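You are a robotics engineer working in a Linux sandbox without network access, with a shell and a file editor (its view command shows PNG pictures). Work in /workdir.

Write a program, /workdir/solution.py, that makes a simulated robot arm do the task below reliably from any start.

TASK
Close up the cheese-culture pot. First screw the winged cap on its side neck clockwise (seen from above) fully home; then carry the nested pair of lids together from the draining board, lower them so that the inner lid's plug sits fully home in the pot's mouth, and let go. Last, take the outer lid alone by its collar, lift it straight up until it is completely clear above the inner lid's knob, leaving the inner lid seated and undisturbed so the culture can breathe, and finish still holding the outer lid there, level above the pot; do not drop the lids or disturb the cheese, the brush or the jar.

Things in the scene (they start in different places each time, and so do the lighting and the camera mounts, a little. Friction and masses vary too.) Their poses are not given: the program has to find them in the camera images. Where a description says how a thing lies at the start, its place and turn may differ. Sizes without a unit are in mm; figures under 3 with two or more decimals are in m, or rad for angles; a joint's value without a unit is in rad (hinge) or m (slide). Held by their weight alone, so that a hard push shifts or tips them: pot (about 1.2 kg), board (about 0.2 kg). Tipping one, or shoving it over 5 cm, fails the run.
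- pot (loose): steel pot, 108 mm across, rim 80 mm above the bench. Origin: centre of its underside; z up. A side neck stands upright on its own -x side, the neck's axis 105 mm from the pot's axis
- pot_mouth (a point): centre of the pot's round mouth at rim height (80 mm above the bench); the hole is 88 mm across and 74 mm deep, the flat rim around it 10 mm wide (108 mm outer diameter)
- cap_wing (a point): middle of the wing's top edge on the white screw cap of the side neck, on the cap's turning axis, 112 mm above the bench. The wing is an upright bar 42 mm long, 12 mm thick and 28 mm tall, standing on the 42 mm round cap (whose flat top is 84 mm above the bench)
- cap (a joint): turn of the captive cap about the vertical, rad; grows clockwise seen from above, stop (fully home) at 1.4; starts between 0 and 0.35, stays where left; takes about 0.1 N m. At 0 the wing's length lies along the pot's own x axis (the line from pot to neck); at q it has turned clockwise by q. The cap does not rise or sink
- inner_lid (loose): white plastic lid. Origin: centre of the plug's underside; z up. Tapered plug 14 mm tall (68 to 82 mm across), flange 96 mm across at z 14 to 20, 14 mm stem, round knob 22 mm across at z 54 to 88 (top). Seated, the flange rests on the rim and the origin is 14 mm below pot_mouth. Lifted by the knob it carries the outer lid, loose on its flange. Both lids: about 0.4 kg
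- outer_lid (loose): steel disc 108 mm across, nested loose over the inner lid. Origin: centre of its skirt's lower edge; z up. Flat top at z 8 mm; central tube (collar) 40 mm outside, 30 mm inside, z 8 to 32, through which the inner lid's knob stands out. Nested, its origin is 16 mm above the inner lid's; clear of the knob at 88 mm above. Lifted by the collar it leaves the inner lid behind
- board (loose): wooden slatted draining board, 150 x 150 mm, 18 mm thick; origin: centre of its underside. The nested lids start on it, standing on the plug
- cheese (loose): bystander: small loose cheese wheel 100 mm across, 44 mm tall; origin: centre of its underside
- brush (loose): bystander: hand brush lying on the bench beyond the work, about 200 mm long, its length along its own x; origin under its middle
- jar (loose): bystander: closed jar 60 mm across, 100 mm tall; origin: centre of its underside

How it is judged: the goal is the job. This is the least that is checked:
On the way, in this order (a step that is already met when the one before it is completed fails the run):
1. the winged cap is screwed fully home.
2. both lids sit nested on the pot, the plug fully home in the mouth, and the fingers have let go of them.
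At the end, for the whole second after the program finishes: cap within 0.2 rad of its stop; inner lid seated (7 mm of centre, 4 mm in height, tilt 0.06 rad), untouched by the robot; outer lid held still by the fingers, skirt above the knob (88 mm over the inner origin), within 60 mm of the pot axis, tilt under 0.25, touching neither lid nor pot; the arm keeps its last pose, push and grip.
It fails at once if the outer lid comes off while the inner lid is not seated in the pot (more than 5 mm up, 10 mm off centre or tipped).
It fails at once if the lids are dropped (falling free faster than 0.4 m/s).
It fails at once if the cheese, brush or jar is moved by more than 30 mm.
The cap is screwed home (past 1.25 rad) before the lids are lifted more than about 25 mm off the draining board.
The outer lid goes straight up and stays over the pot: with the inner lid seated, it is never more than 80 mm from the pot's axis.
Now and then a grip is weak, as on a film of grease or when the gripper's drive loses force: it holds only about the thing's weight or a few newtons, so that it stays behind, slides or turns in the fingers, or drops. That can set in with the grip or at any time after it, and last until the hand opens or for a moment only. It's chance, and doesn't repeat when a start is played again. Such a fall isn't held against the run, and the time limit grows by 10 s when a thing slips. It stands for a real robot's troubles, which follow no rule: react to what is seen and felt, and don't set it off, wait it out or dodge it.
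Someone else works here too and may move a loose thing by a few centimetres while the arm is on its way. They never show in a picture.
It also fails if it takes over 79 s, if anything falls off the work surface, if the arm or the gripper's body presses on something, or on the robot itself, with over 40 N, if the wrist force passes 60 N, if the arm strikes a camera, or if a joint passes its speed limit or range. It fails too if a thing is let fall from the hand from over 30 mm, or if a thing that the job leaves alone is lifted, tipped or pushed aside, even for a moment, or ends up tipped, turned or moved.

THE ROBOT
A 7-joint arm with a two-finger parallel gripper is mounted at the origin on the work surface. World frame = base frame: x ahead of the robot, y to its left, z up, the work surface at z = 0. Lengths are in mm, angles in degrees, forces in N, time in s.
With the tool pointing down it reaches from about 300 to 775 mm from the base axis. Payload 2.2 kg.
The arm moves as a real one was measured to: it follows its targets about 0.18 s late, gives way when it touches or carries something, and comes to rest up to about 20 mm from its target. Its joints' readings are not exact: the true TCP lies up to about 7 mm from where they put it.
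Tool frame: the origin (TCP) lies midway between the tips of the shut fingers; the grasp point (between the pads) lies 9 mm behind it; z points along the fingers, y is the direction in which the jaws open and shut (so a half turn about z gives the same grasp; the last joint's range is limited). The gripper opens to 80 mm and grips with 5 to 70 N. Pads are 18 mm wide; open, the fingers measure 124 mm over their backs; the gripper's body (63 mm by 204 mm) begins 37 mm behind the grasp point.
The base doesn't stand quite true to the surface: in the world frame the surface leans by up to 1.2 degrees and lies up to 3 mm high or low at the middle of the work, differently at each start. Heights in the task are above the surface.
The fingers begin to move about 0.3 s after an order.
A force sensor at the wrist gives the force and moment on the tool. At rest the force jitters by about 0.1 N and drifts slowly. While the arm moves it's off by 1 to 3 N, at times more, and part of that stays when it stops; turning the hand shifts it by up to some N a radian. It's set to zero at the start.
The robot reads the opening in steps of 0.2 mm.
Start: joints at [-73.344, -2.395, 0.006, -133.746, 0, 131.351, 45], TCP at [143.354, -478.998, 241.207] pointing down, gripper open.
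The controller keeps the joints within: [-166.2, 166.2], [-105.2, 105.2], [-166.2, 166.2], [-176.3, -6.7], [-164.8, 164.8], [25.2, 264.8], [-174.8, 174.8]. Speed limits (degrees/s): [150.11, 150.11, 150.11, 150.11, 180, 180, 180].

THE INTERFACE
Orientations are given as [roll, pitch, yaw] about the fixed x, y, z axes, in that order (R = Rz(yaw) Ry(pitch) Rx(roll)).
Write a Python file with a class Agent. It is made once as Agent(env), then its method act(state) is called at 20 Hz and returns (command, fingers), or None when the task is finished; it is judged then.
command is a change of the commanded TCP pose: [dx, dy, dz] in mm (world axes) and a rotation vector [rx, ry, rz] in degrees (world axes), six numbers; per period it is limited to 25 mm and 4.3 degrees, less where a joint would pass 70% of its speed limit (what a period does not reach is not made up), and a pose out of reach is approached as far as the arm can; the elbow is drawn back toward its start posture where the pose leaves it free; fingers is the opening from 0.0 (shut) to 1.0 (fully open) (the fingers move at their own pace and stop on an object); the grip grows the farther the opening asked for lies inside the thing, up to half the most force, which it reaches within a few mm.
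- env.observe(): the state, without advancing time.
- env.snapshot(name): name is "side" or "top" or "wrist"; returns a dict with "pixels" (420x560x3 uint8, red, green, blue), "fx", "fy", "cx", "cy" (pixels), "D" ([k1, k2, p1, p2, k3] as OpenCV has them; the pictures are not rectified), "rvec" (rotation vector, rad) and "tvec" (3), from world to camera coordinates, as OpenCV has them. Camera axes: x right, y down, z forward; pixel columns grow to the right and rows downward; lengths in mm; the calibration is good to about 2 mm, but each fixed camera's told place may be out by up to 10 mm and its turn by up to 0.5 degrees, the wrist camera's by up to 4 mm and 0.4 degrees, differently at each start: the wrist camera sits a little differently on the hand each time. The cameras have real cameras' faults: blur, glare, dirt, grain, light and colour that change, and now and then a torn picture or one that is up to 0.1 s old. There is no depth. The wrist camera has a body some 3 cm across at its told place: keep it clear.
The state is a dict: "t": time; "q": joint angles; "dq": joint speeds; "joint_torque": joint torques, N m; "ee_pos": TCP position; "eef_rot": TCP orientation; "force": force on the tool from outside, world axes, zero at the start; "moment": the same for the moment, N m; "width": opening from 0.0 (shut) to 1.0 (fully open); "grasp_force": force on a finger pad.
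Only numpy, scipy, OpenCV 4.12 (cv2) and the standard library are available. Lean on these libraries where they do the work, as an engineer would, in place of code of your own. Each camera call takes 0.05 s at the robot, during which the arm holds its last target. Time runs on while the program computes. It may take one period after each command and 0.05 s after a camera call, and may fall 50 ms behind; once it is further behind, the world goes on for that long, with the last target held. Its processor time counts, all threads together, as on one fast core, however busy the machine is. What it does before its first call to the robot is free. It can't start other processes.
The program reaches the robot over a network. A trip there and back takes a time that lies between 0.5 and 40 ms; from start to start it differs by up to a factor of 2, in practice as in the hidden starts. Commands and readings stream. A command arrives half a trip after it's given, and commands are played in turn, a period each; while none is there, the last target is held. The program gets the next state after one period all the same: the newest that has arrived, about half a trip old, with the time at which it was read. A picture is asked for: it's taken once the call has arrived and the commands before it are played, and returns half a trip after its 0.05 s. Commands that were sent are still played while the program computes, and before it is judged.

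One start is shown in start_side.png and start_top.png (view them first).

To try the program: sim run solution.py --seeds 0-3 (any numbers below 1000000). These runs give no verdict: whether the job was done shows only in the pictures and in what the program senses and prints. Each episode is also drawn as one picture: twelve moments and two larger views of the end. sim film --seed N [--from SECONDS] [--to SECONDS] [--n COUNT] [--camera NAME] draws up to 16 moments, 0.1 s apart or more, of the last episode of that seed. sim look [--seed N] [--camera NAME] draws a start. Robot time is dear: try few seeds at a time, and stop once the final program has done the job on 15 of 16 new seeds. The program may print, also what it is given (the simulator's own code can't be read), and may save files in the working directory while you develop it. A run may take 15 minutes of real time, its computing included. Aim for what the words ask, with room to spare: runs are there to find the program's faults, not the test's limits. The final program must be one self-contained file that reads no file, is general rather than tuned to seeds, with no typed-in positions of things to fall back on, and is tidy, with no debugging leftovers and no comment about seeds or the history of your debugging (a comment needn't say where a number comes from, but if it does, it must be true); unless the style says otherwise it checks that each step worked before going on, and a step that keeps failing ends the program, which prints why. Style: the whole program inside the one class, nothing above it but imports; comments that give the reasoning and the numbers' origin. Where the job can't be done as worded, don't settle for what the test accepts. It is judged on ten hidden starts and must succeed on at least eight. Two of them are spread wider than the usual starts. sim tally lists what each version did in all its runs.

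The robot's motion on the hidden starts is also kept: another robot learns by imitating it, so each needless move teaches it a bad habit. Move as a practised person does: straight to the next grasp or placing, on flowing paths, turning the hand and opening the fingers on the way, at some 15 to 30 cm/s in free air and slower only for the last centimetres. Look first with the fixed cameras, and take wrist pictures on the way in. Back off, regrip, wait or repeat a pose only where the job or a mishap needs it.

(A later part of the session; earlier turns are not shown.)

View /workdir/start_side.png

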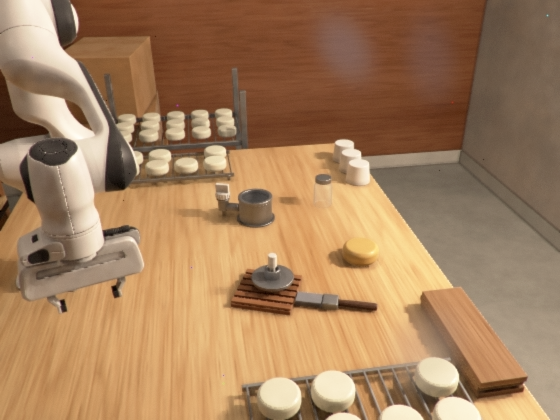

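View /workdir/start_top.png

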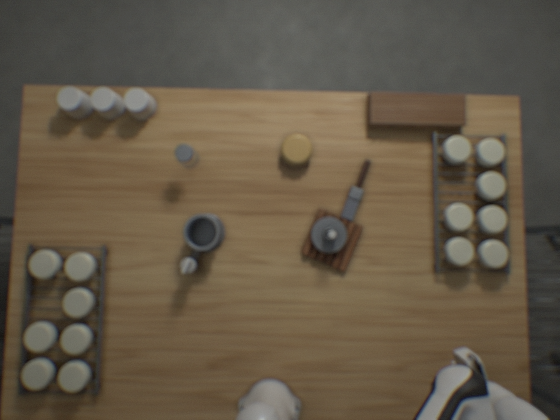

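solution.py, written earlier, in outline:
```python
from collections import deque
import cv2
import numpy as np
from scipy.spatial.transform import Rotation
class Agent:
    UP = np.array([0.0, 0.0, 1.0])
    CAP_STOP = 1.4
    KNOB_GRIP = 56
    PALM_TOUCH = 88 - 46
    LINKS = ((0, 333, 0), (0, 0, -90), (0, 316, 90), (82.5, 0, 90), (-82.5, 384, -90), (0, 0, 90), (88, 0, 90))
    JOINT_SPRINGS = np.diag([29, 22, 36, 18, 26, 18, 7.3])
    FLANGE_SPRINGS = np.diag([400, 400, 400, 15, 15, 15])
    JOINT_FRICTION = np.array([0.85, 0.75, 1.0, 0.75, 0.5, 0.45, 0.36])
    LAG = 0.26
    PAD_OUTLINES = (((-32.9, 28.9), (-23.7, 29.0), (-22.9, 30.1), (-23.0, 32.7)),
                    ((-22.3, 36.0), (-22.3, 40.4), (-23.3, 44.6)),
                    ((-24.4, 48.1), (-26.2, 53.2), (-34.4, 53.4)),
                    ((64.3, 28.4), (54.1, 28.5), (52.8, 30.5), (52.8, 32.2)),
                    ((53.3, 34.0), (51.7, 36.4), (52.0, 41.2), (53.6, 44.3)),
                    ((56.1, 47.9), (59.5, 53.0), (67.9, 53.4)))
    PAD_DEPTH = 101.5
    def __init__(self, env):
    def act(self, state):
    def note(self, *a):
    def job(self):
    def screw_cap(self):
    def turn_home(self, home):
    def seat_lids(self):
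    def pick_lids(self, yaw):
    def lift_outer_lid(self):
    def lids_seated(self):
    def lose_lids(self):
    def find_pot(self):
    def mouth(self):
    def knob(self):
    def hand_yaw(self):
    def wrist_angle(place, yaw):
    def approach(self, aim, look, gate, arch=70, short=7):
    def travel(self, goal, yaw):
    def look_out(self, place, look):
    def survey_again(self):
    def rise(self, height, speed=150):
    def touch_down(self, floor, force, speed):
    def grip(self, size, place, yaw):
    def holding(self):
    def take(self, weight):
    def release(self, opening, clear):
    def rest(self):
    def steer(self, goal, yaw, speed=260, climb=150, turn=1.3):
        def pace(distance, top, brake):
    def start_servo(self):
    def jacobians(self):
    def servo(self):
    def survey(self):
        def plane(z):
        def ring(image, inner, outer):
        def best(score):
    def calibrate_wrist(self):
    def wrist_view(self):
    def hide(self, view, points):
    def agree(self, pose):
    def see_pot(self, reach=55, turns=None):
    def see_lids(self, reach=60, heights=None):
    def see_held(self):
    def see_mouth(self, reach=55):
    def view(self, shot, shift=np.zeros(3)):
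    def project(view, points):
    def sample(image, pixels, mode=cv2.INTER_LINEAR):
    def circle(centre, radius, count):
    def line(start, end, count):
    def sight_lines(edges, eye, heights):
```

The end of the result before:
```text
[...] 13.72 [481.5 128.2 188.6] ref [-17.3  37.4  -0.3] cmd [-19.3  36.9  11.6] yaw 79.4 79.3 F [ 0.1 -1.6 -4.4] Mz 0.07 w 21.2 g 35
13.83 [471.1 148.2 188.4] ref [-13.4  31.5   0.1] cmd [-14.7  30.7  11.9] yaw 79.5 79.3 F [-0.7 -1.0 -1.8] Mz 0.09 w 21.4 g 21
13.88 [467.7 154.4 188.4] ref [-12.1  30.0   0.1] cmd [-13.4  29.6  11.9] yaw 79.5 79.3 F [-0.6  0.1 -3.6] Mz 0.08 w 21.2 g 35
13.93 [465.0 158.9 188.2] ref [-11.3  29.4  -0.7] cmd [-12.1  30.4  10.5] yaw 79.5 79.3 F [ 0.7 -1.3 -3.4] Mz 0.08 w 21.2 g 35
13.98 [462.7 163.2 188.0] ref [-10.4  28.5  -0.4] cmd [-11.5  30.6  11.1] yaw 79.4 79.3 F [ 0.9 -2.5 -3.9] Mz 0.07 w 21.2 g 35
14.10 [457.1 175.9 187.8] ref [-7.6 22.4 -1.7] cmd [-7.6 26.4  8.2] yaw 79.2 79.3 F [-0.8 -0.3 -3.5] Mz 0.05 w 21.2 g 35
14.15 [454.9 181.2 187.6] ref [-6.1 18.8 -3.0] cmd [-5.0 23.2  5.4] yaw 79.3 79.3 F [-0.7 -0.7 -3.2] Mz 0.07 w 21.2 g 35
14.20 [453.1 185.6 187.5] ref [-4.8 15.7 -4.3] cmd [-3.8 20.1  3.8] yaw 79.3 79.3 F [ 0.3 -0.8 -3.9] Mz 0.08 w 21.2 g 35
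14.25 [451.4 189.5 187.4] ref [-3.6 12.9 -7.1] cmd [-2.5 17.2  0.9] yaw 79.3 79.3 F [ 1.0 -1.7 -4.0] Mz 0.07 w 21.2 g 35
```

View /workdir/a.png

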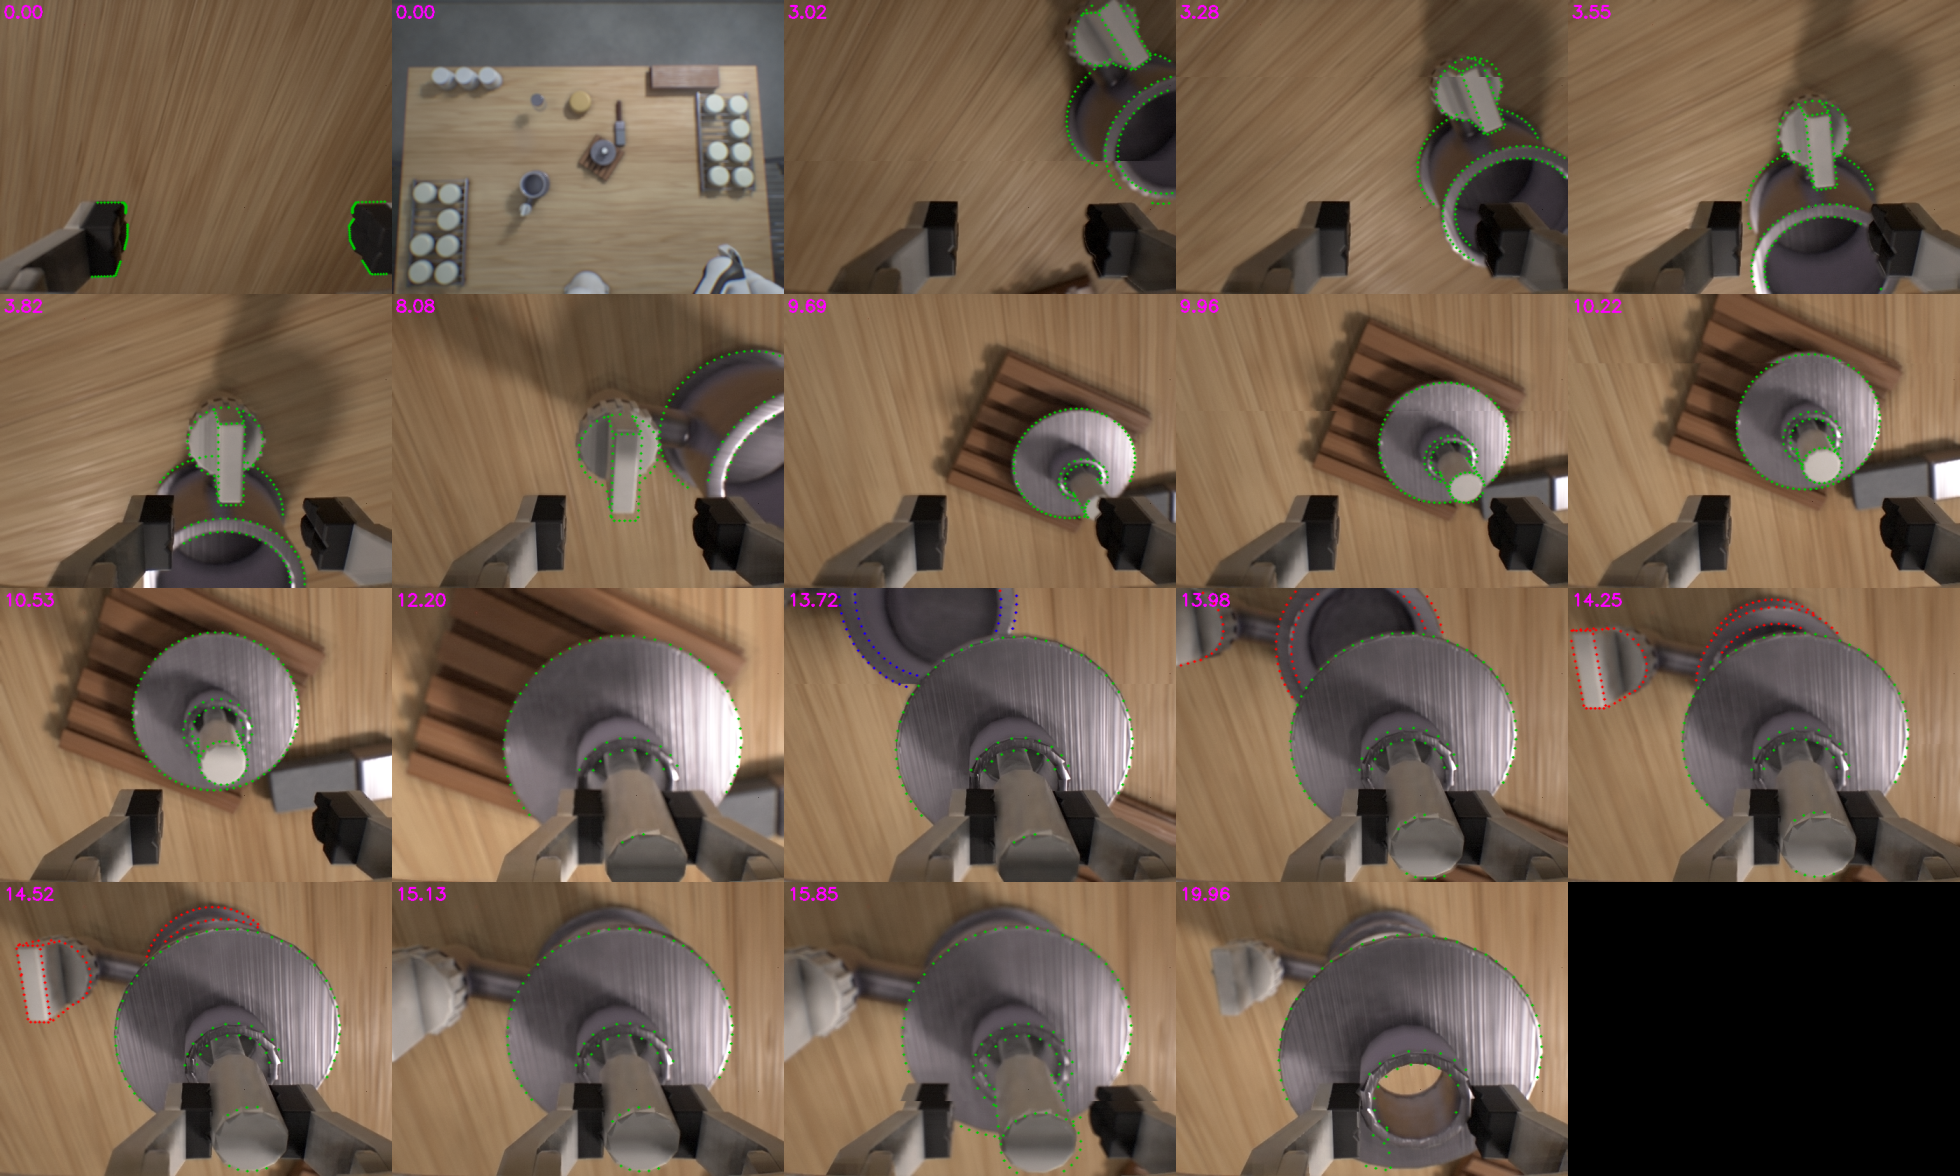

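```bash
cd /workdir; for s in $(seq 100 171); do f=$(sim look --seed $s --camera top | awk '{print $2}'); mv $f d/top$s.png; done; cat > ts.py <<'E'
import pickle,glob,numpy as np,cv2
from solution import Agent
class E:
    def snapshot(s,n): return s.s
e=E();A=Agent(e);N=[];A.note=lambda *a:N.append(a);S=[pickle.load(open(f,'rb'))['top'] for f in sorted(glob.glob('d/start*.pkl'))]
nom=dict(S[2]);S+=[dict(nom,pixels=cv2.imread(f)[...,::-1].copy()) for f in sorted(glob.glob('d/top1*.png'))];print(S[-1]['pixels'].shape)
ims=[];sc=[]
for s in S:
    e.s=s;pot,lids=A.survey();A.pot=pot;v=A.view(s);im=s['pixels'][...,::-1].copy();sc.append([*N[-1][-3:],*A.mouth()[:2],pot[3],*lids[:2],np.hypot(*(A.mouth()-lids[:3])[:2])])
    for p,c in ((A.mouth(),(0,0,255)),(pot[:3]+[0,0,110],(0,0,255)),(lids[:3]+[0,0,24],(0,255,0))): cv2.circle(im,tuple(A.project(v,p).round().astype(int).tolist()),3,c,-1)
    ims.append(cv2.resize(im[110:330,110:450],None,fx=.7,fy=.7,interpolation=cv2.INTER_AREA))
cv2.imwrite('a.png',np.vstack([np.hstack(ims[i:i+8]) for i in range(0,88,8)]))
sc=np.array(sc);np.set_printoptions(precision=2,suppress=True);print(sc.min(0),sc.max(0));m=sc[:,1]-sc[:,2];print([(i,round(m[i],2)) for i in np.argsort(m)[:8]])
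E
python3 ts.py
```

View /workdir/a.png

```text
(420, 560, 3)
[   0.42    0.39    0.36  450.   -336.     -2.78  198.   -580.    146.7 ] [  0.93   0.83   0.51 706.   272.     1.15 722.   532.   857.23]
[(np.int64(87), np.float64(0.0)), (np.int64(60), np.float64(0.01)), (np.int64(15), np.float64(0.01)), (np.int64(74), np.float64(0.02)), (np.int64(61), np.float64(0.02)), (np.int64(81), np.float64(0.02)), (np.int64(12), np.float64(0.03)), (np.int64(42), np.float64(0.04))]
```

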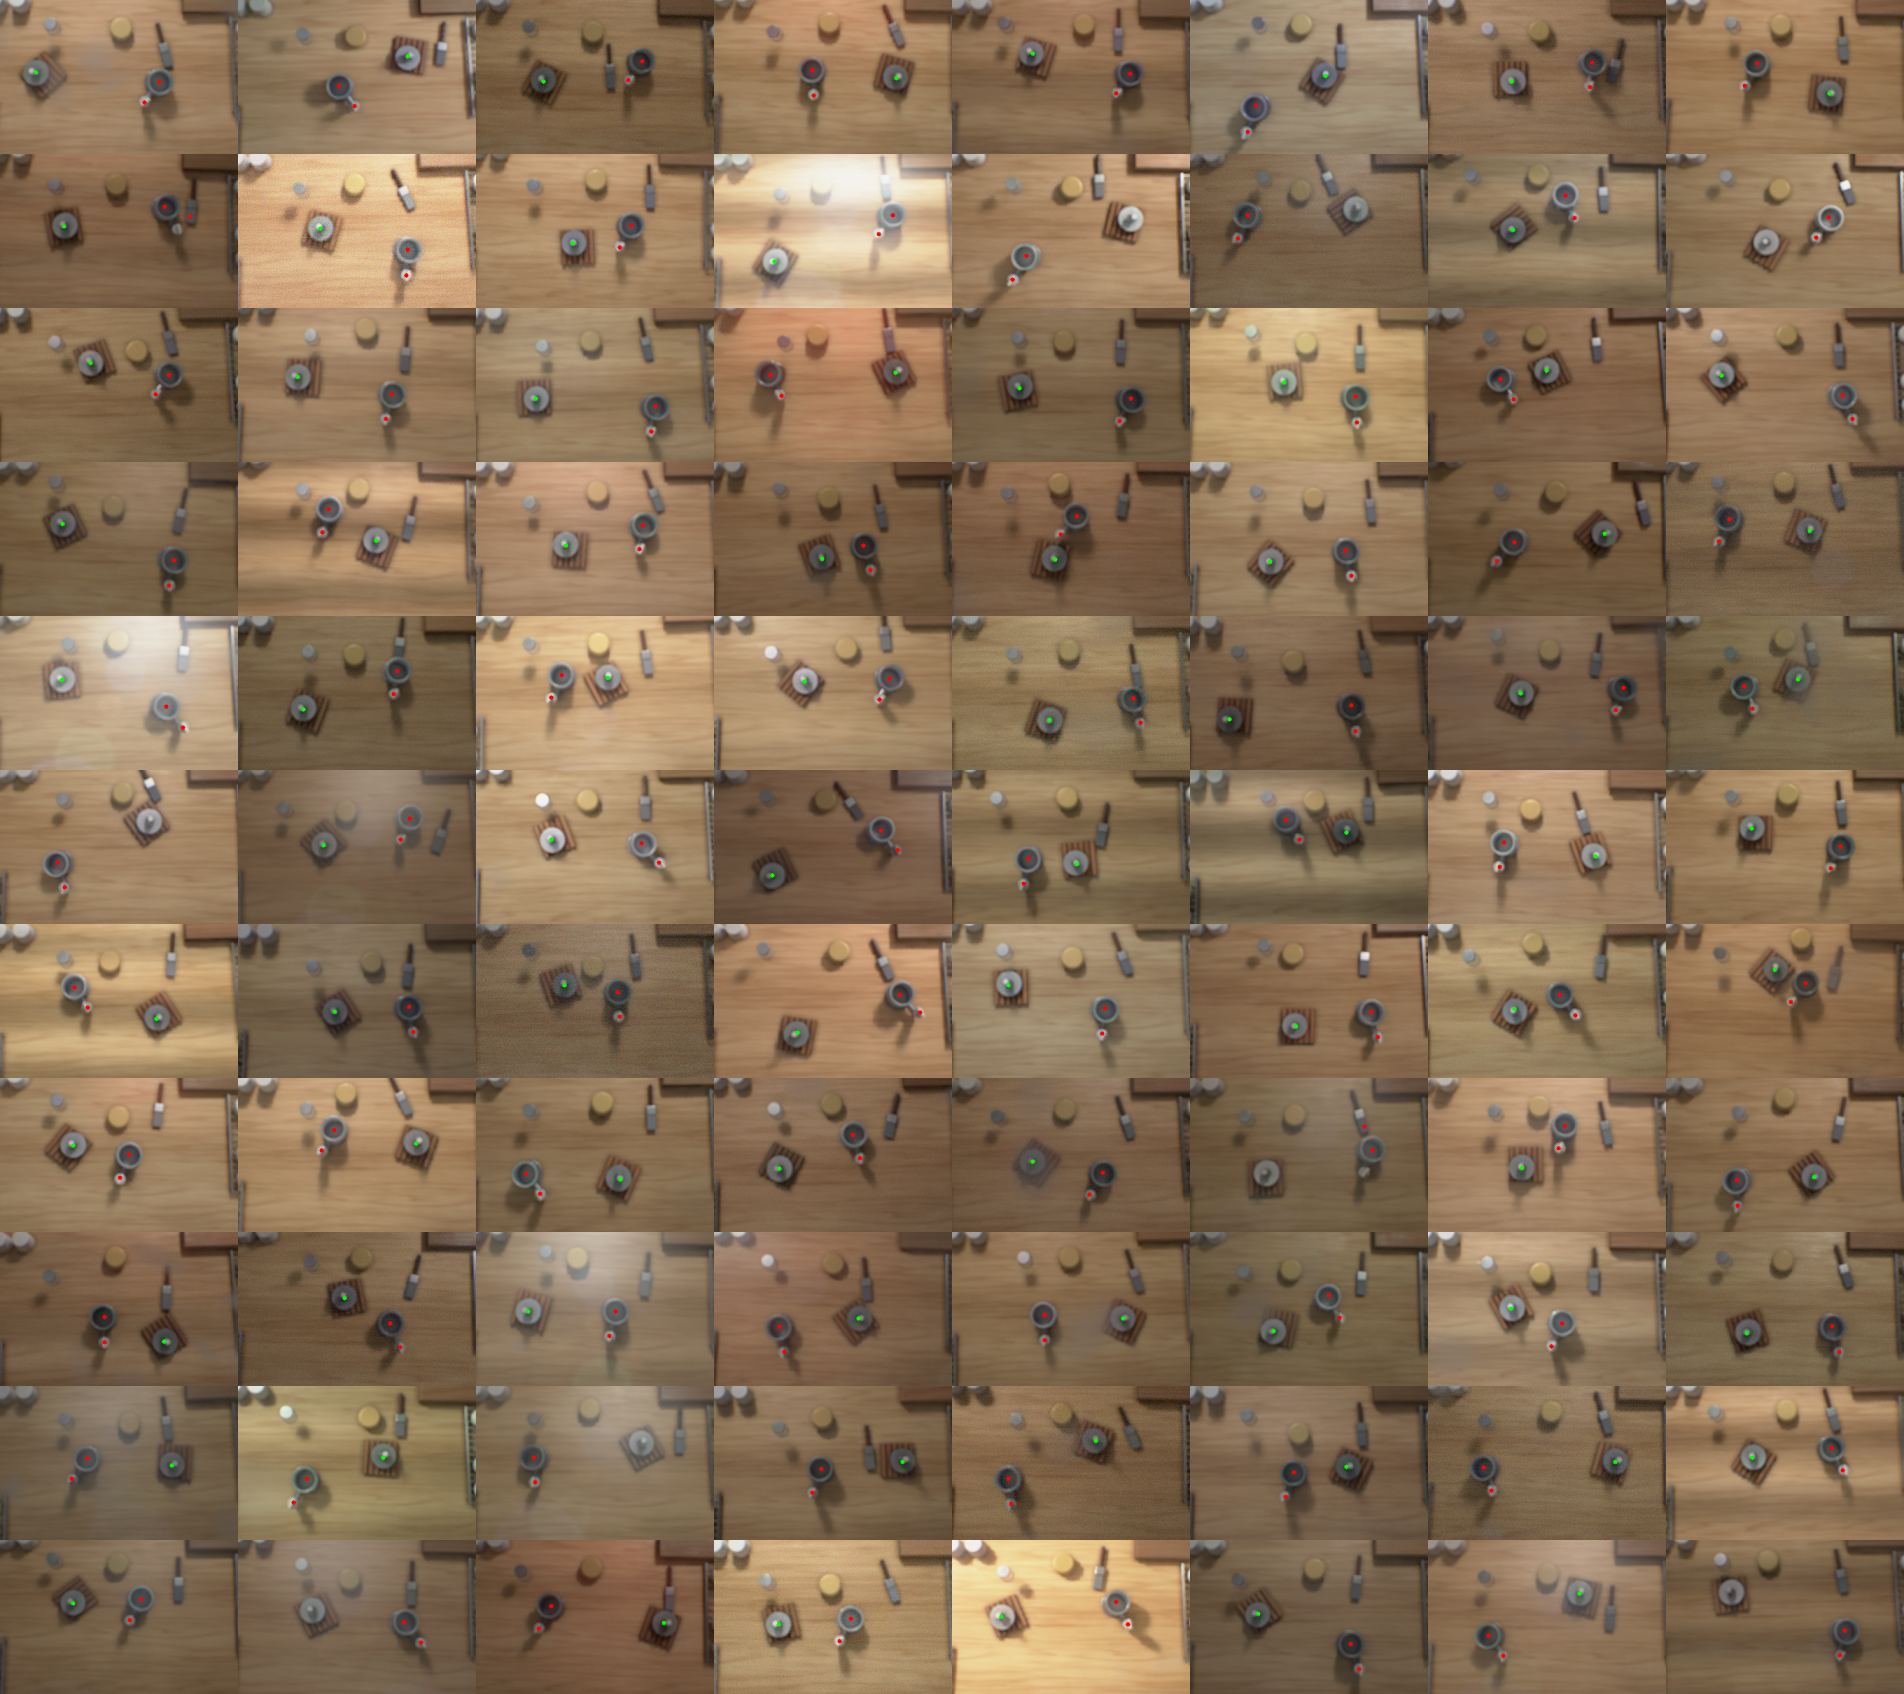

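```bash
cd /workdir; cat > sv.py <<'E'
import pickle,glob,numpy as np,cv2,time
from solution import Agent
class B(Agent):
    def survey(self):
        view = self.view(self.env.snapshot("top"))
        cell = 4.0
        x, y = np.meshgrid(np.arange(150, 900, cell), np.arange(-620, 620, cell), indexing="ij")
        turns = np.radians(np.arange(0, 360, 3))

        def plane(z, blur):
            image = self.sample(view["image"], self.project(view, np.dstack([x, y, np.full_like(x, z)])))
            return cv2.split(cv2.GaussianBlur(image, (0, 0), blur / cell))

        def around(image, radius, every=10):
            return np.array([np.roll(image, np.rint(-radius / cell * np.array([np.cos(a), np.sin(a)])).astype(int), (0, 1))
                             for a in turns[::every]])

        def mostly(values, but=2):
            return np.sort(values, axis=0)[but]

        in_reach = abs(np.hypot(x, y) - 540) < 260
        light, grey = plane(95, 5)
        cap = mostly(grey - around(grey, 32), 2) + np.minimum(mostly(light - around(light, 32), 5), 0.25) * 2
        knob = mostly(light - around(light, 24), 3)
        light, grey = plane(75, 4)
        disc = mostly(np.minimum(around(grey, 44), around(grey, 20)) - around(grey, 74), 3)
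        hollow = mostly(around(light, 49) - around(light, 28), 4)
        necks = -around(-cap, 105, 1) + 0.5*np.minimum(around(grey, 72, 1) - np.median(around(grey, 74), axis=0), 0.3)
        pots = (disc + 2 * np.minimum(hollow, 0.1) + np.minimum(necks.max(0), disc) / 2) * in_reach
        i = np.unravel_index(pots.argmax(), x.shape)
        neck = turns[necks[:, i[0], i[1]].argmax()]
        nk=necks[:, i[0], i[1]];far=abs((turns-neck+np.pi)%(2*np.pi)-np.pi)>.4
        pot = np.array([x[i] + 105 * np.cos(neck), y[i] + 105 * np.sin(neck), 0, neck - np.pi, 0.17])

        light, grey = plane(40, 5)
        disc = mostly(np.minimum(around(grey, 42), around(grey, 22)) - around(grey, 66), 1)
        bench = np.median(around(light, 125), axis=0)
        board = mostly(bench - around(light, 66), 5)
        lids = np.minimum(disc,.5) + np.minimum(knob, 0.15) + np.minimum(board, 0.15)
        lids *= in_reach & (np.hypot(x - x[i], y - y[i]) > 100)
        j = np.unravel_index(lids.argmax(), x.shape)
        o=lids * (np.hypot(x - x[j], y - y[j]) > 70);k=np.unravel_index(o.argmax(), x.shape)
        self.note(pots[i],(pots * (np.hypot(x - x[i], y - y[i]) > 70)).max(),nk.max(),nk[far].max(),lids[j],o.max(),x[k],y[k],disc[j],knob[j],board[j],disc[k],knob[k],board[k])
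        return pot,np.array([x[j], y[j], 18, 0, 0])
class E:
    def snapshot(s,n): return s.s
e=E();A=B(e);N=[];A.note=lambda *a:N.append(a);S=[pickle.load(open(f,'rb'))['top'] for f in sorted(glob.glob('d/start*.pkl'))]
nom=dict(S[2]);S+=[dict(nom,pixels=cv2.imread(f)[...,::-1].copy()) for f in sorted(glob.glob('d/top1*.png'))]
ims=[];t=time.time();P=[]
for s in S:
    e.s=s;pot,lids=A.survey();A.pot=pot;v=A.view(s);im=s['pixels'][...,::-1].copy();P.append([*A.mouth()[:2],pot[3],*lids[:2]])
    for p,c in ((A.mouth(),(0,0,255)),(pot[:3]+[0,0,110],(0,0,255)),(lids[:3]+[0,0,24],(0,255,0))): cv2.circle(im,tuple(A.project(v,p).round().astype(int).tolist()),3,c,-1)
    ims.append(cv2.resize(im[110:330,110:450],None,fx=.7,fy=.7,interpolation=cv2.INTER_AREA))
print((time.time()-t)/88)
cv2.imwrite('a.png',np.vstack([np.hstack(ims[i:i+8]) for i in range(0,88,8)]))
N=np.array(N);np.set_printoptions(precision=2,suppress=True,linewidth=200);print(np.min(P,0),np.max(P,0))
for c in (0,2,4):
    print();m=N[:,c]-N[:,c+1]
    for i in np.argsort(m)[:5]:print(i,round(m[i],2),N[i])
E
python3 sv.py
```

```text
0.1107823063026775
[ 442.   -332.     -2.93  434.   -580.  ] [706.   264.     0.84 722.   332.  ]

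19 0.01 [  0.68   0.66   0.26   0.18   0.36   0.33 426.   568.     0.21  -0.     0.3    0.18   0.     0.27]
45 0.15 [  0.92   0.77   0.86   0.12   0.8    0.29 402.   508.     0.51   0.26   0.28   0.12   0.02   0.18]
28 0.21 [  1.04   0.84   1.09   0.15   0.8    0.25 442.   568.     0.51   0.17   0.36   0.09   0.     0.18]
67 0.23 [  0.9    0.67   1.02   0.11   0.75   0.28 438.   536.     0.45   0.3    0.29   0.15   0.01   0.12]
11 0.25 [   0.64    0.39    0.51    0.12    0.47    0.28  462.   -572.      0.21    0.11    0.22    0.12    0.01    0.18]

19 0.08 [  0.68   0.66   0.26   0.18   0.36   0.33 426.   568.     0.21  -0.     0.3    0.18   0.     0.27]
32 0.3 [  0.61   0.33   0.57   0.27   0.52   0.23 182.   536.     0.26   0.1    0.24   0.08  -0.     0.25]
6 0.31 [   1.04    0.53    1.      0.68    0.79    0.26  454.   -552.      0.49    0.16    0.38    0.12   -0.01    0.21]
51 0.37 [  1.09   0.61   0.8    0.43   0.8    0.31 402.   540.     0.52   0.2    0.46   0.18  -0.01   0.14]
11 0.39 [   0.64    0.39    0.51    0.12    0.47    0.28  462.   -572.      0.21    0.11    0.22    0.12    0.01    0.18]

19 0.03 [  0.68   0.66   0.26   0.18   0.36   0.33 426.   568.     0.21  -0.     0.3    0.18   0.     0.27]
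13 0.05 [  0.92   0.33   0.83   0.1    0.32   0.27 422.   556.     0.21  -0.04   0.15   0.12  -0.01   0.16]
74 0.07 [  0.79   0.27   0.89   0.06   0.34   0.27 486.   240.     0.12   0.07   0.16  -0.03   0.17   0.15]
86 0.11 [   0.94    0.37    0.85    0.08    0.32    0.21  454.   -580.      0.05    0.14    0.13    0.07   -0.01    0.16]
60 0.12 [  1.11   0.34   0.96   0.1    0.39   0.27 274.   568.     0.14   0.1    0.21   0.14  -0.01   0.31]
```

```bash
cd /workdir; cat >> sv.py <<'E'
z=[]
for i in (19,13,74,86,60,45,28,67):
    e.s=s=S[i];pot,lids=A.survey();A.pot=pot;v=A.view(s);im=s['pixels'][...,::-1].copy()
    for p,c in ((A.mouth(),(0,0,255)),(pot[:3]+[0,0,110],(0,0,255)),(lids[:3]+[0,0,24],(0,255,0))): cv2.circle(im,tuple(A.project(v,p).round().astype(int).tolist()),1,c,-1)
    z.append(cv2.resize(im[110:330,110:450],None,fx=2,fy=2))
cv2.imwrite('b.png',np.vstack([np.hstack(z[i:i+2]) for i in range(0,8,2)]))
E
python3 sv.py >/dev/null
```

View /workdir/b.png

```text
Traceback (most recent call last):
  File "/workdir/sv.py", line 62, in <module>
    e.s=s=S[i];pot,lids=A.survey();A.pot=pot;v=A.view(s);im=s['pixels'][...,::-1].copy()
                        ~~~~~~~~^^
  File "/workdir/sv.py", line 43, in survey
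    self.note(pots[i],(pots * (np.hypot(x - x[i], y - y[i]) > 70)).max(),nk.max(),nk[far].max(),lids[j],o.max(),x[k],y[k],disc[j],knob[j],board[j],disc[k],knob[k],board[k])
    ~~~~~~~~~^^^^^^^^^^^^^^^^^^^^^^^^^^^^^^^^^^^^^^^^^^^^^^^^^^^^^^^^^^^^^^^^^^^^^^^^^^^^^^^^^^^^^^^^^^^^^^^^^^^^^^^^^^^^^^^^^^^^^^^^^^^^^^^^^^^^^^^^^^^^^^^^^^^^^^^^^^^^^^^
  File "/workdir/sv.py", line 47, in <lambda>
    e=E();A=B(e);N=[];A.note=lambda *a:N.append(a);S=[pickle.load(open(f,'rb'))['top'] for f in sorted(glob.glob('d/start*.pkl'))]
                                       ^^^^^^^^
AttributeError: 'numpy.ndarray' object has no attribute 'append'
```

```text
The path /workdir/b.png does not exist. Please provide a valid path.
```

```bash
cd /workdir; sed -i 's/^z=\[\]/z=[];N=[]/' sv.py; python3 sv.py >/dev/null
```

View /workdir/b.png

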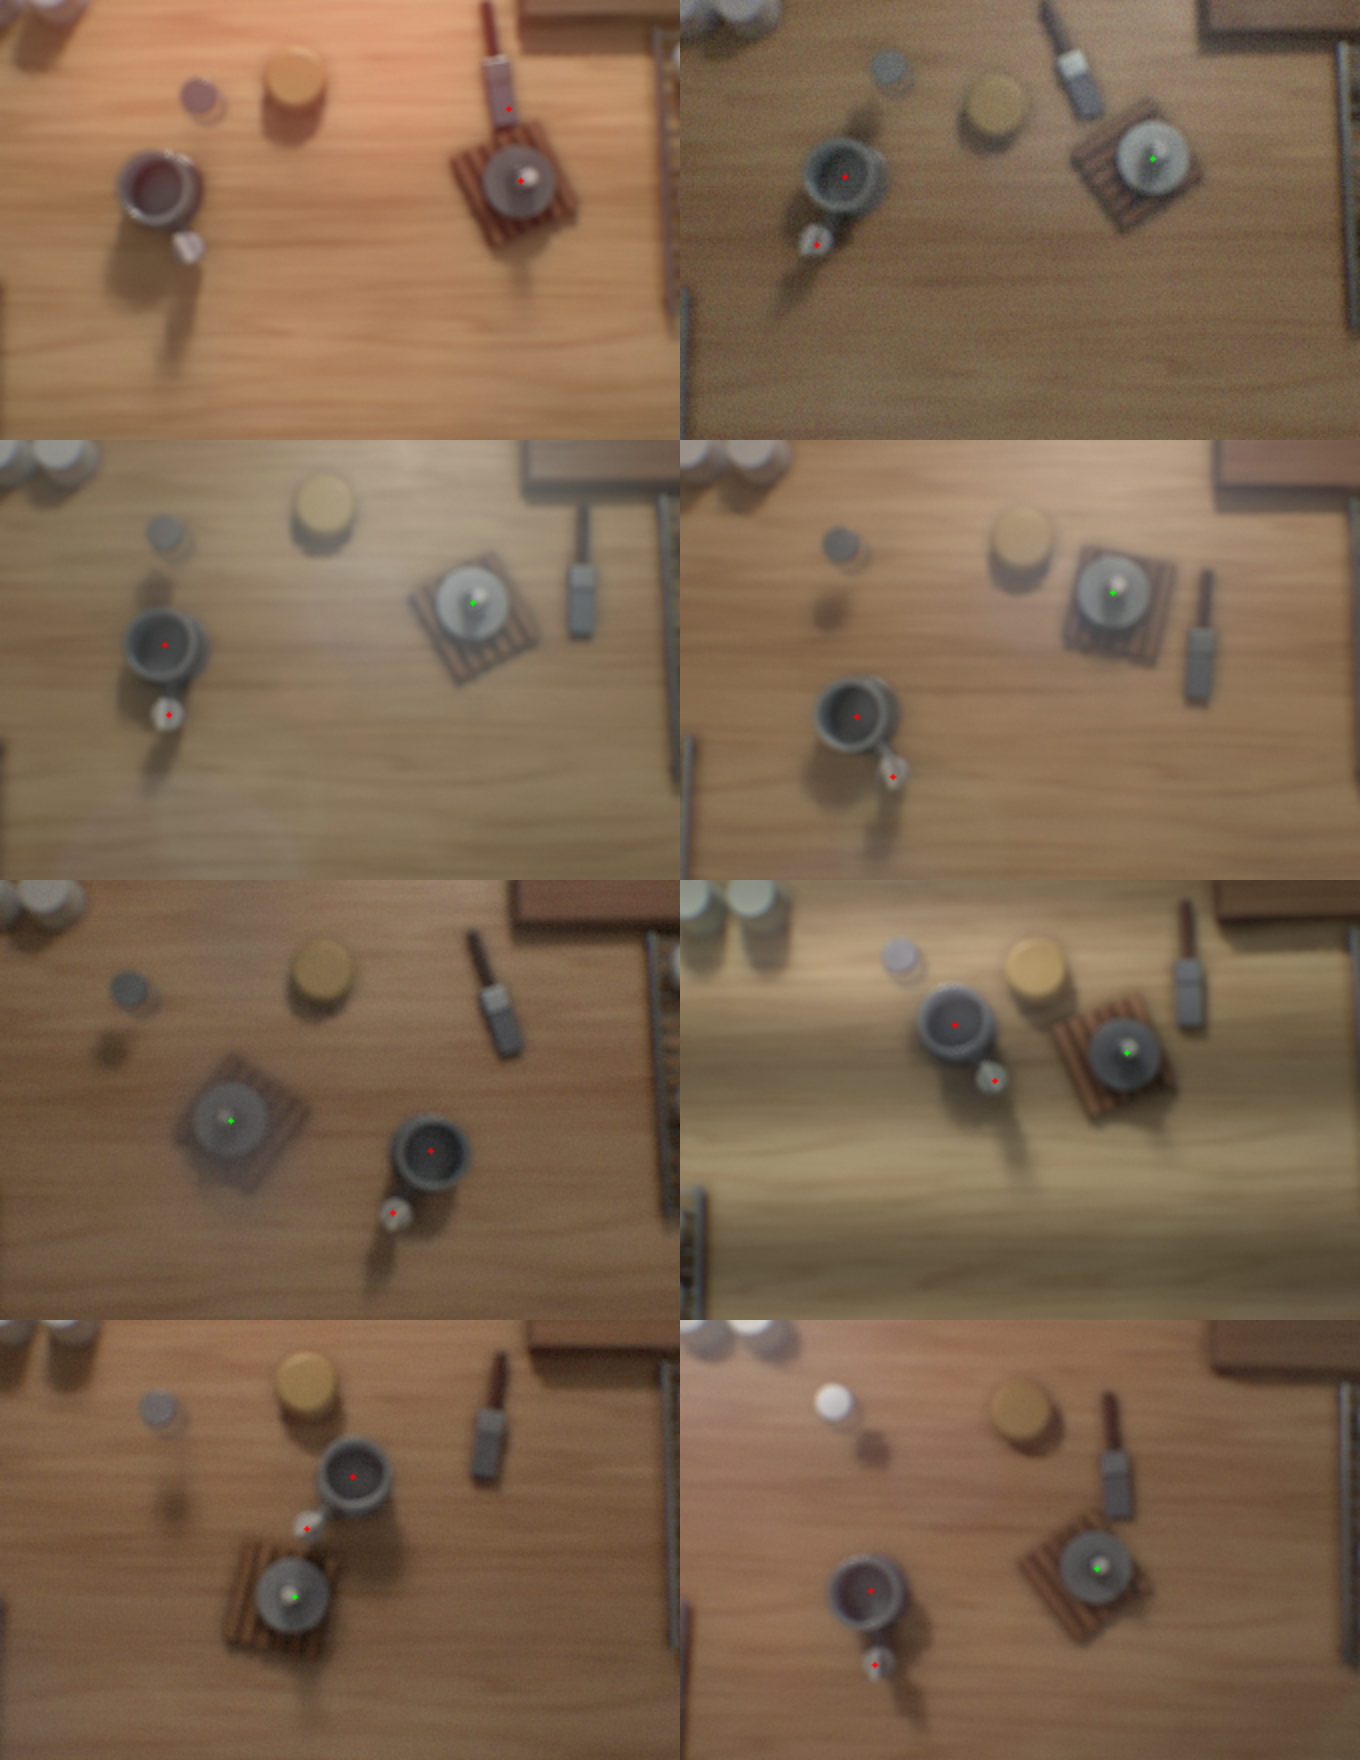

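```bash
cd /workdir; python3 - <<'E'
s=open('sv.py').read()
s=s.replace('''        in_reach =''','''        def roundness(channels, radius):
            gx, gy = np.gradient(np.array(channels), axis=(1, 2))
            power = (gx * gx + gy * gy).sum(0) + 0.02 ** 2
            straight, skew = (gx * gx - gy * gy).sum(0) / power, (2 * gx * gy).sum(0) / power
            double = 2 * turns[::5, None, None]
            return (around(straight, radius, 5) * np.cos(double) + around(skew, radius, 5) * np.sin(double)).mean(0)

        in_reach =''')
s=s.replace("pots = (disc + 2 * np.minimum(hollow, 0.1) + np.minimum(necks.max(0), disc) / 2) * in_reach","pots = (np.minimum(disc,.4) + 2 * np.minimum(hollow, 0.1) + np.minimum(necks.max(0), 0.6) + roundness((light,grey),55)/2 - np.maximum(cv2.dilate(knob,np.ones((5,5))),0)) * in_reach")
s=s.replace("lids = np.minimum(disc,.5) + np.minimum(knob, 0.15) + np.minimum(board, 0.15)","rr=roundness((light,grey),53);lids = np.minimum(disc,.5) + np.minimum(cv2.dilate(knob,np.ones((3,3))), 0.15)*2 + np.minimum(board, 0.15)+rr/2")
s=s.replace("board[j],","board[j],rr[j],").replace("board[k])","board[k],rr[k])")
open('sv.py','w').write(s)
E
python3 sv.py
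```

View /workdir/a.png

```text
0.13078456033359875
[ 442.   -328.     -0.73  438.   -320.  ] [714.   276.     0.84 722.   332.  ]

56 0.44 [   1.63    1.19    1.11    0.1     1.43    0.62  494.   -568.      0.52    0.26    0.36    0.96    0.11   -0.      0.28    0.69]
11 0.46 [  1.44   0.97   0.7    0.1    1.04   0.58 406.   548.     0.21   0.1    0.24   0.93   0.09  -0.02   0.22   0.58]
32 0.48 [  1.45   0.97   0.58   0.23   1.13   0.57 182.   536.     0.27   0.1    0.22   0.93   0.08  -0.     0.25   0.67]
41 0.48 [  1.45   0.97   0.7    0.03   1.1    0.49 422.   540.     0.2    0.08   0.2    0.9    0.02   0.01   0.15   0.62]
21 0.49 [  1.63   1.14   1.07   0.06   1.29   0.61 314.   560.     0.43   0.04   0.22   0.95   0.12   0.01   0.25   0.63]

6 0.29 [   1.62    1.05    1.08    0.79    1.43    0.53  578.   -552.      0.57    0.08    0.32    0.96    0.11   -0.02    0.21    0.6 ]
43 0.34 [  1.61   1.05   0.65   0.31   1.32   0.54 182.   552.     0.39   0.19   0.36   0.95   0.04   0.     0.26   0.67]
32 0.35 [  1.45   0.97   0.58   0.23   1.13   0.57 182.   536.     0.27   0.1    0.22   0.93   0.08  -0.     0.25   0.67]
33 0.35 [  1.59   0.96   1.05   0.7    1.43   0.61 398.   556.     0.54   0.18   0.25   0.96   0.13  -0.     0.23   0.66]
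51 0.44 [  1.64   1.13   0.76   0.33   1.43   0.66 286.   560.     0.54   0.31   0.47   0.97   0.12  -0.     0.43   0.77]

74 0.34 [  1.61   0.89   0.89   0.06   0.88   0.54 398.   564.     0.12   0.07   0.16   0.87   0.06  -0.01   0.27   0.67]
60 0.36 [   1.63    1.08    0.96    0.1     0.93    0.58  486.   -576.      0.14    0.1     0.21    0.84    0.11    0.      0.21    0.6 ]
86 0.37 [  1.64   0.93   0.9    0.1    0.9    0.52 182.   524.     0.05   0.14   0.13   0.84   0.02  -0.     0.14   0.73]
61 0.38 [  1.55   0.96   0.79   0.11   0.95   0.58 390.   560.     0.31  -0.02   0.22   0.95   0.13  -0.01   0.19   0.6 ]
13 0.39 [  1.63   1.     0.89   0.14   0.92   0.53 422.   580.     0.21  -0.04   0.15   0.93   0.09   0.     0.13   0.6 ]
```

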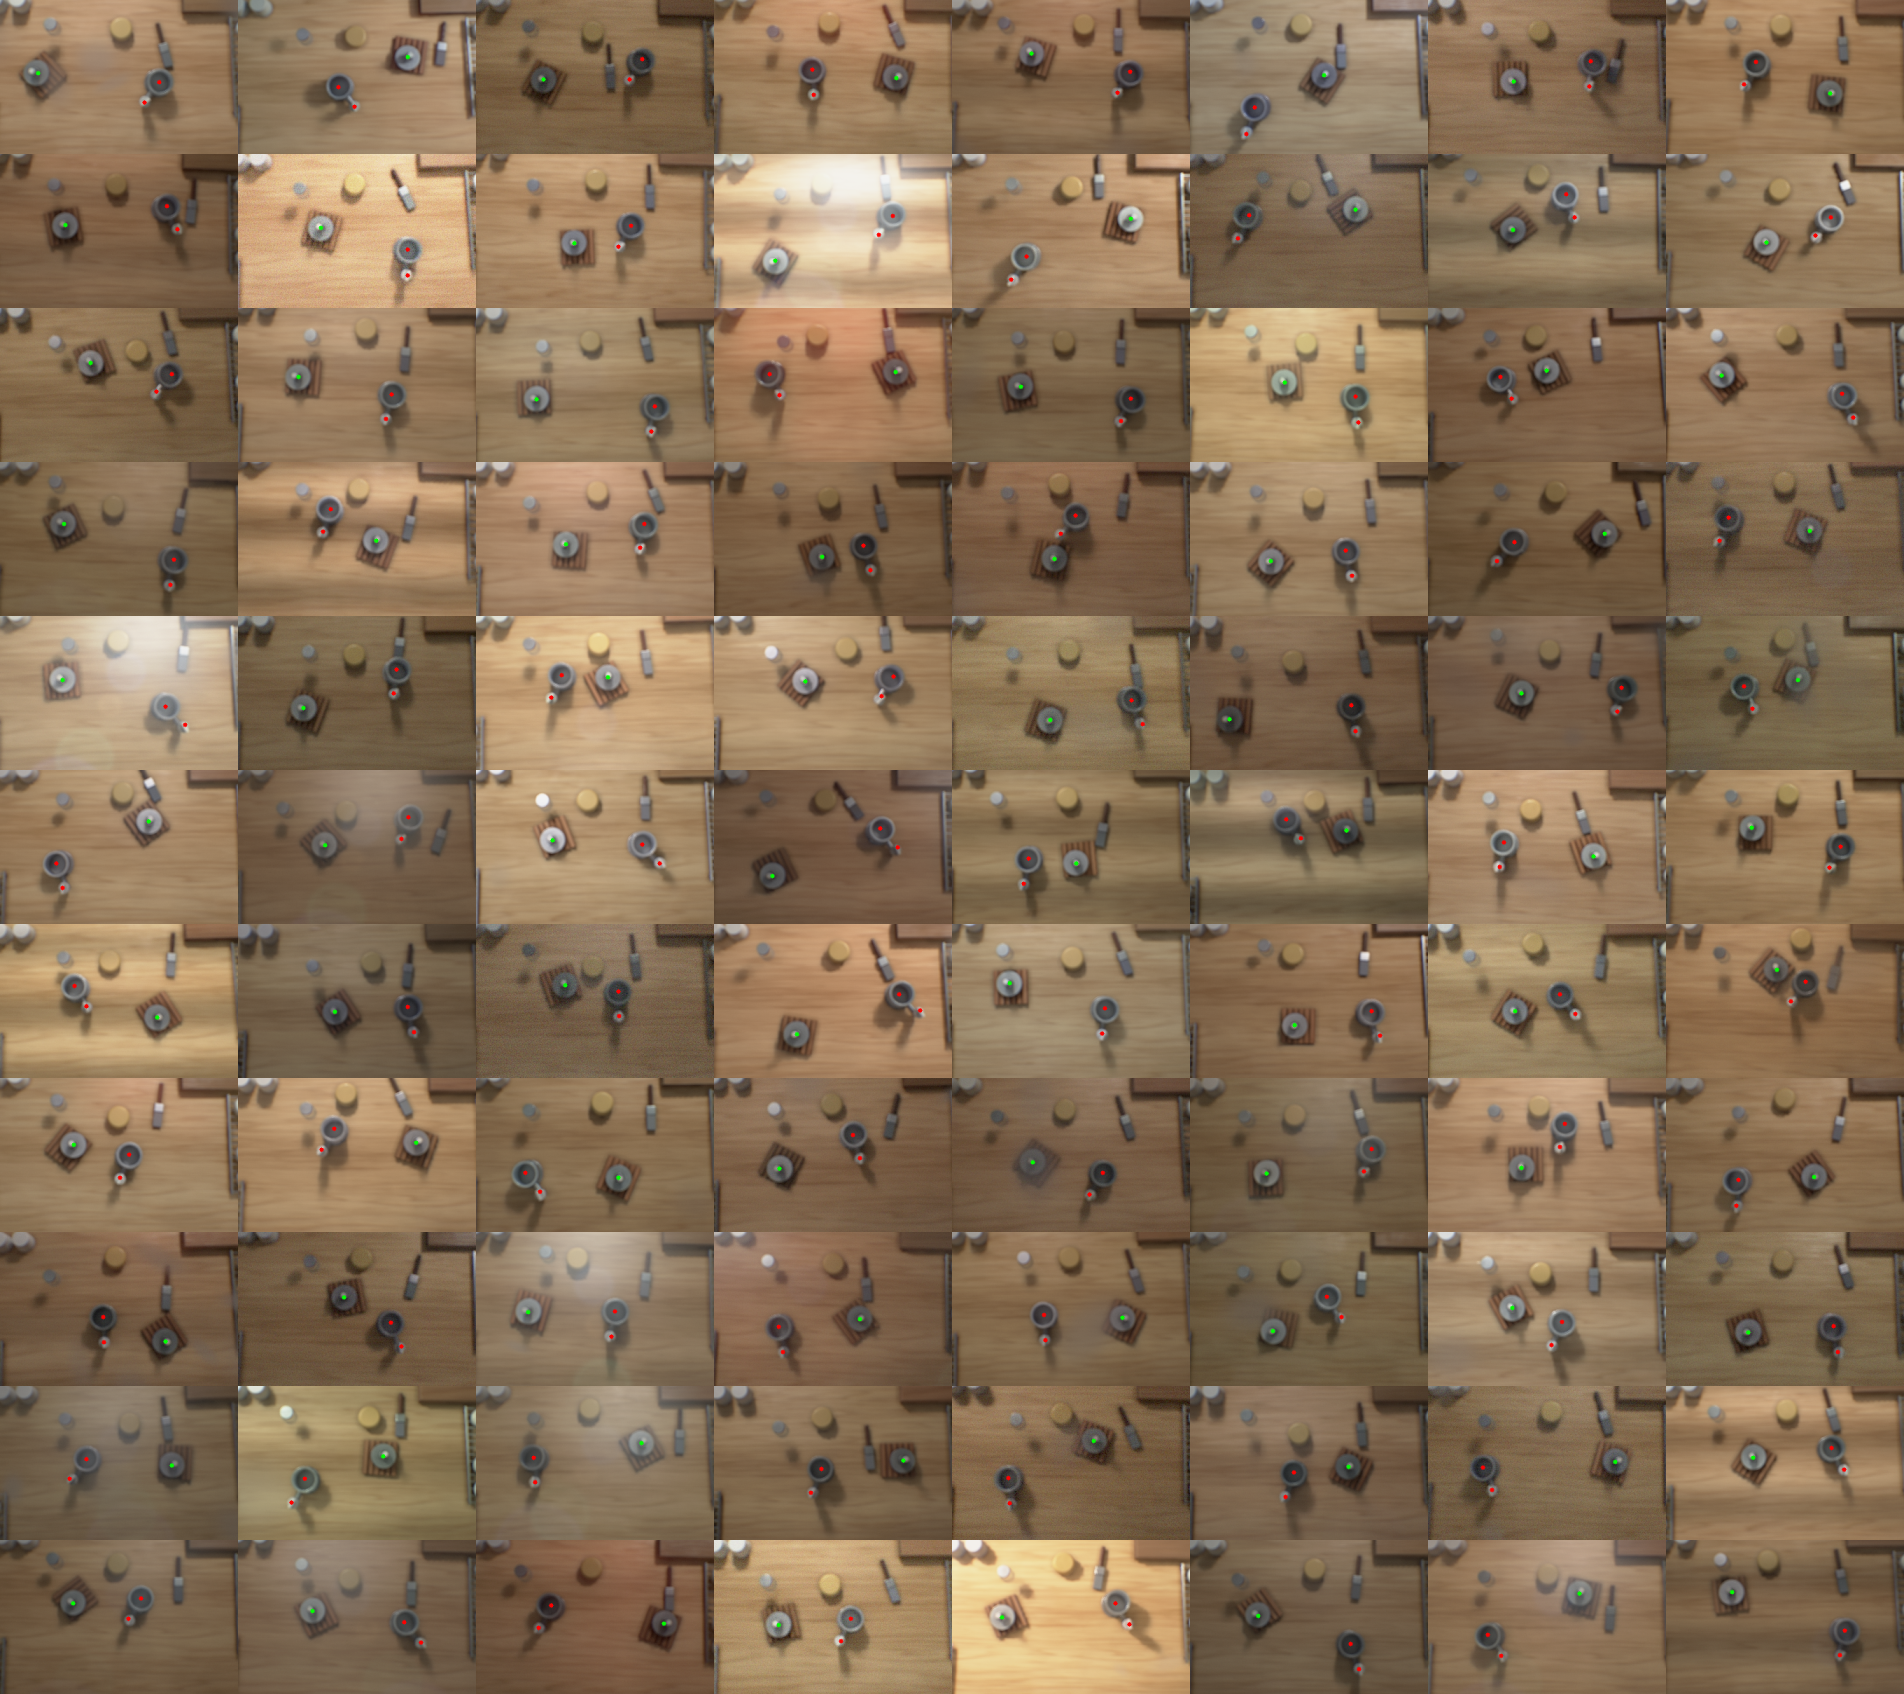

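```bash
cd /workdir; cat > off.py <<'E'
import pickle,numpy as np,cv2,sys
from solution import Agent
np.set_printoptions(precision=2,suppress=True,linewidth=200)
A=Agent(None);rng=np.random.default_rng(0)
fp={'pot':[],'lid':[]};nar=[];wide=[];tru=[]
for k in range(6):
    log,pics,notes=pickle.load(open(f'd/r{k}.pkl','rb'))
    for n,p in enumerate(pics[2:]):
        v=A.view(p['shot'],p['shift']);v['free']=np.unpackbits(p['free']).reshape(420,560)
        names=[f[1] for f in p['fits']]
        if names==['lid_edges'] and p['t']<11:
            g=np.r_[p['fits'][0][3][0][:2]+rng.normal(0,60,2),0,rng.uniform(-3,3),.2];s=A.search(v,A.pot_edges,[g],55);fp['pot'].append(A.refine(v,A.pot_edges,s,s,np.array([10,10,6,.08,.2]))[1:])
        if names==['pot_edges']:
            g=np.r_[p['fits'][0][3][0][:2]+rng.normal(0,40,2),18,0,0];s=A.search(v,A.lid_edges,[g],60);fp['lid'].append(A.refine(v,A.lid_edges,s,s,np.array([10,10,6,1.5,1.5]))[1:])
        if names[:2]==['lid_edges','pot_edges']:
            t=p['fits'][1][3][0]
            for _ in range(6):
                a=rng.uniform(0,6.3);g=t+np.r_[rng.uniform(12,45)*np.array([np.cos(a),np.sin(a)]),0,rng.normal(0,.03),0]
                nar.append(A.refine(v,A.pot_edges,g,g,np.array([2,2,.5,.015,.03]))[1:])
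                s=A.search(v,A.pot_edges,[g+[0,0,0,a,0] for a in(0,-.1,.1)],55);r=A.refine(v,A.pot_edges,s,s,np.array([5,5,.5,.05,.03]))
                A.pot=t;m=A.mouth();A.pot=r[0];wide.append([*r[1:],np.linalg.norm(A.mouth()-m)])
    p=pics[-1];v=A.view(p['shot'],p['shift']);held=p['fits'][0][3][0];v['free']=np.unpackbits(p['free']).reshape(420,560)
    A.hide(v,np.concatenate([A.circle(held[:3]+[0,0,z],55.5,32)[:,0] for z in(16,24)]))
    c=pics[-2]['fits'][0][3][0][:3]
    m=lambda pose,eye:(A.circle(pose+[0,0,20],48,120),np.ones(120,bool))
    for dz in (0,):
        r=A.refine(v,m,c,c,np.array([2,2,1.]));print(k,r[0]-c,r[1:])
for k,a in list(fp.items())+[('narrow',nar)]:
    a=np.array(a);a=a[a[:,0]>=(14 if k=='narrow' else 35)];print(k,len(a),a[np.argsort(-a[:,1])[:8]].tolist().__repr__()[:0],a[np.argsort(-a[:,1])[:8]].T)
w=np.array(wide);ok=(w[:,0]>=30)&(w[:,1]>=.55);print(len(w),ok.sum(),(w[ok,2]>6).sum());print(w[w[:,2]>6].T)
E
python3 off.py
```

```text
0 [ 1.46 -2.18 -0.04] (np.int64(26), np.float64(0.8387096774193549))
1 [ 1.68 -2.1  -0.06] (np.int64(23), np.float64(1.0))
2 [ 1.02 -3.38 -0.07] (np.int64(27), np.float64(1.0))
3 [0. 0. 0.] (np.int64(0), np.float64(0.0))
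4 [0. 0. 0.] (np.int64(0), np.float64(0.0))
5 [0. 0. 0.] (np.int64(0), np.float64(0.0))
pot 9  [[69.   62.   36.   55.   43.   45.   44.   46.  ]
 [ 0.46  0.31  0.29  0.27  0.25  0.23  0.22  0.21]]
lid 4  [[35.   38.   41.   40.  ]
 [ 0.37  0.32  0.29  0.29]]
narrow 38  [[28.   31.   24.   19.   15.   28.   34.   17.  ]
 [ 0.37  0.32  0.29  0.28  0.28  0.28  0.28  0.27]]
144 95 1
[[26.   12.   39.   28.   23.   23.   28.   32.   31.   15.   16.   16.   15.   13.   17.   17.   21.   29.   25.   39.   37.   47.  ]
 [ 0.39  0.24  0.68  0.37  0.31  0.27  0.35  0.36  0.36  0.35  0.38  0.38  0.35  0.57  0.71  0.71  0.26  0.43  0.36  0.38  0.46  0.41]
 [ 9.3  12.43 11.   10.82 16.51 16.02 10.49 10.67 11.88 18.69 19.17 19.15 18.67 10.53  7.44  7.95 13.9   9.26  9.71  6.05  9.65  8.53]]
```

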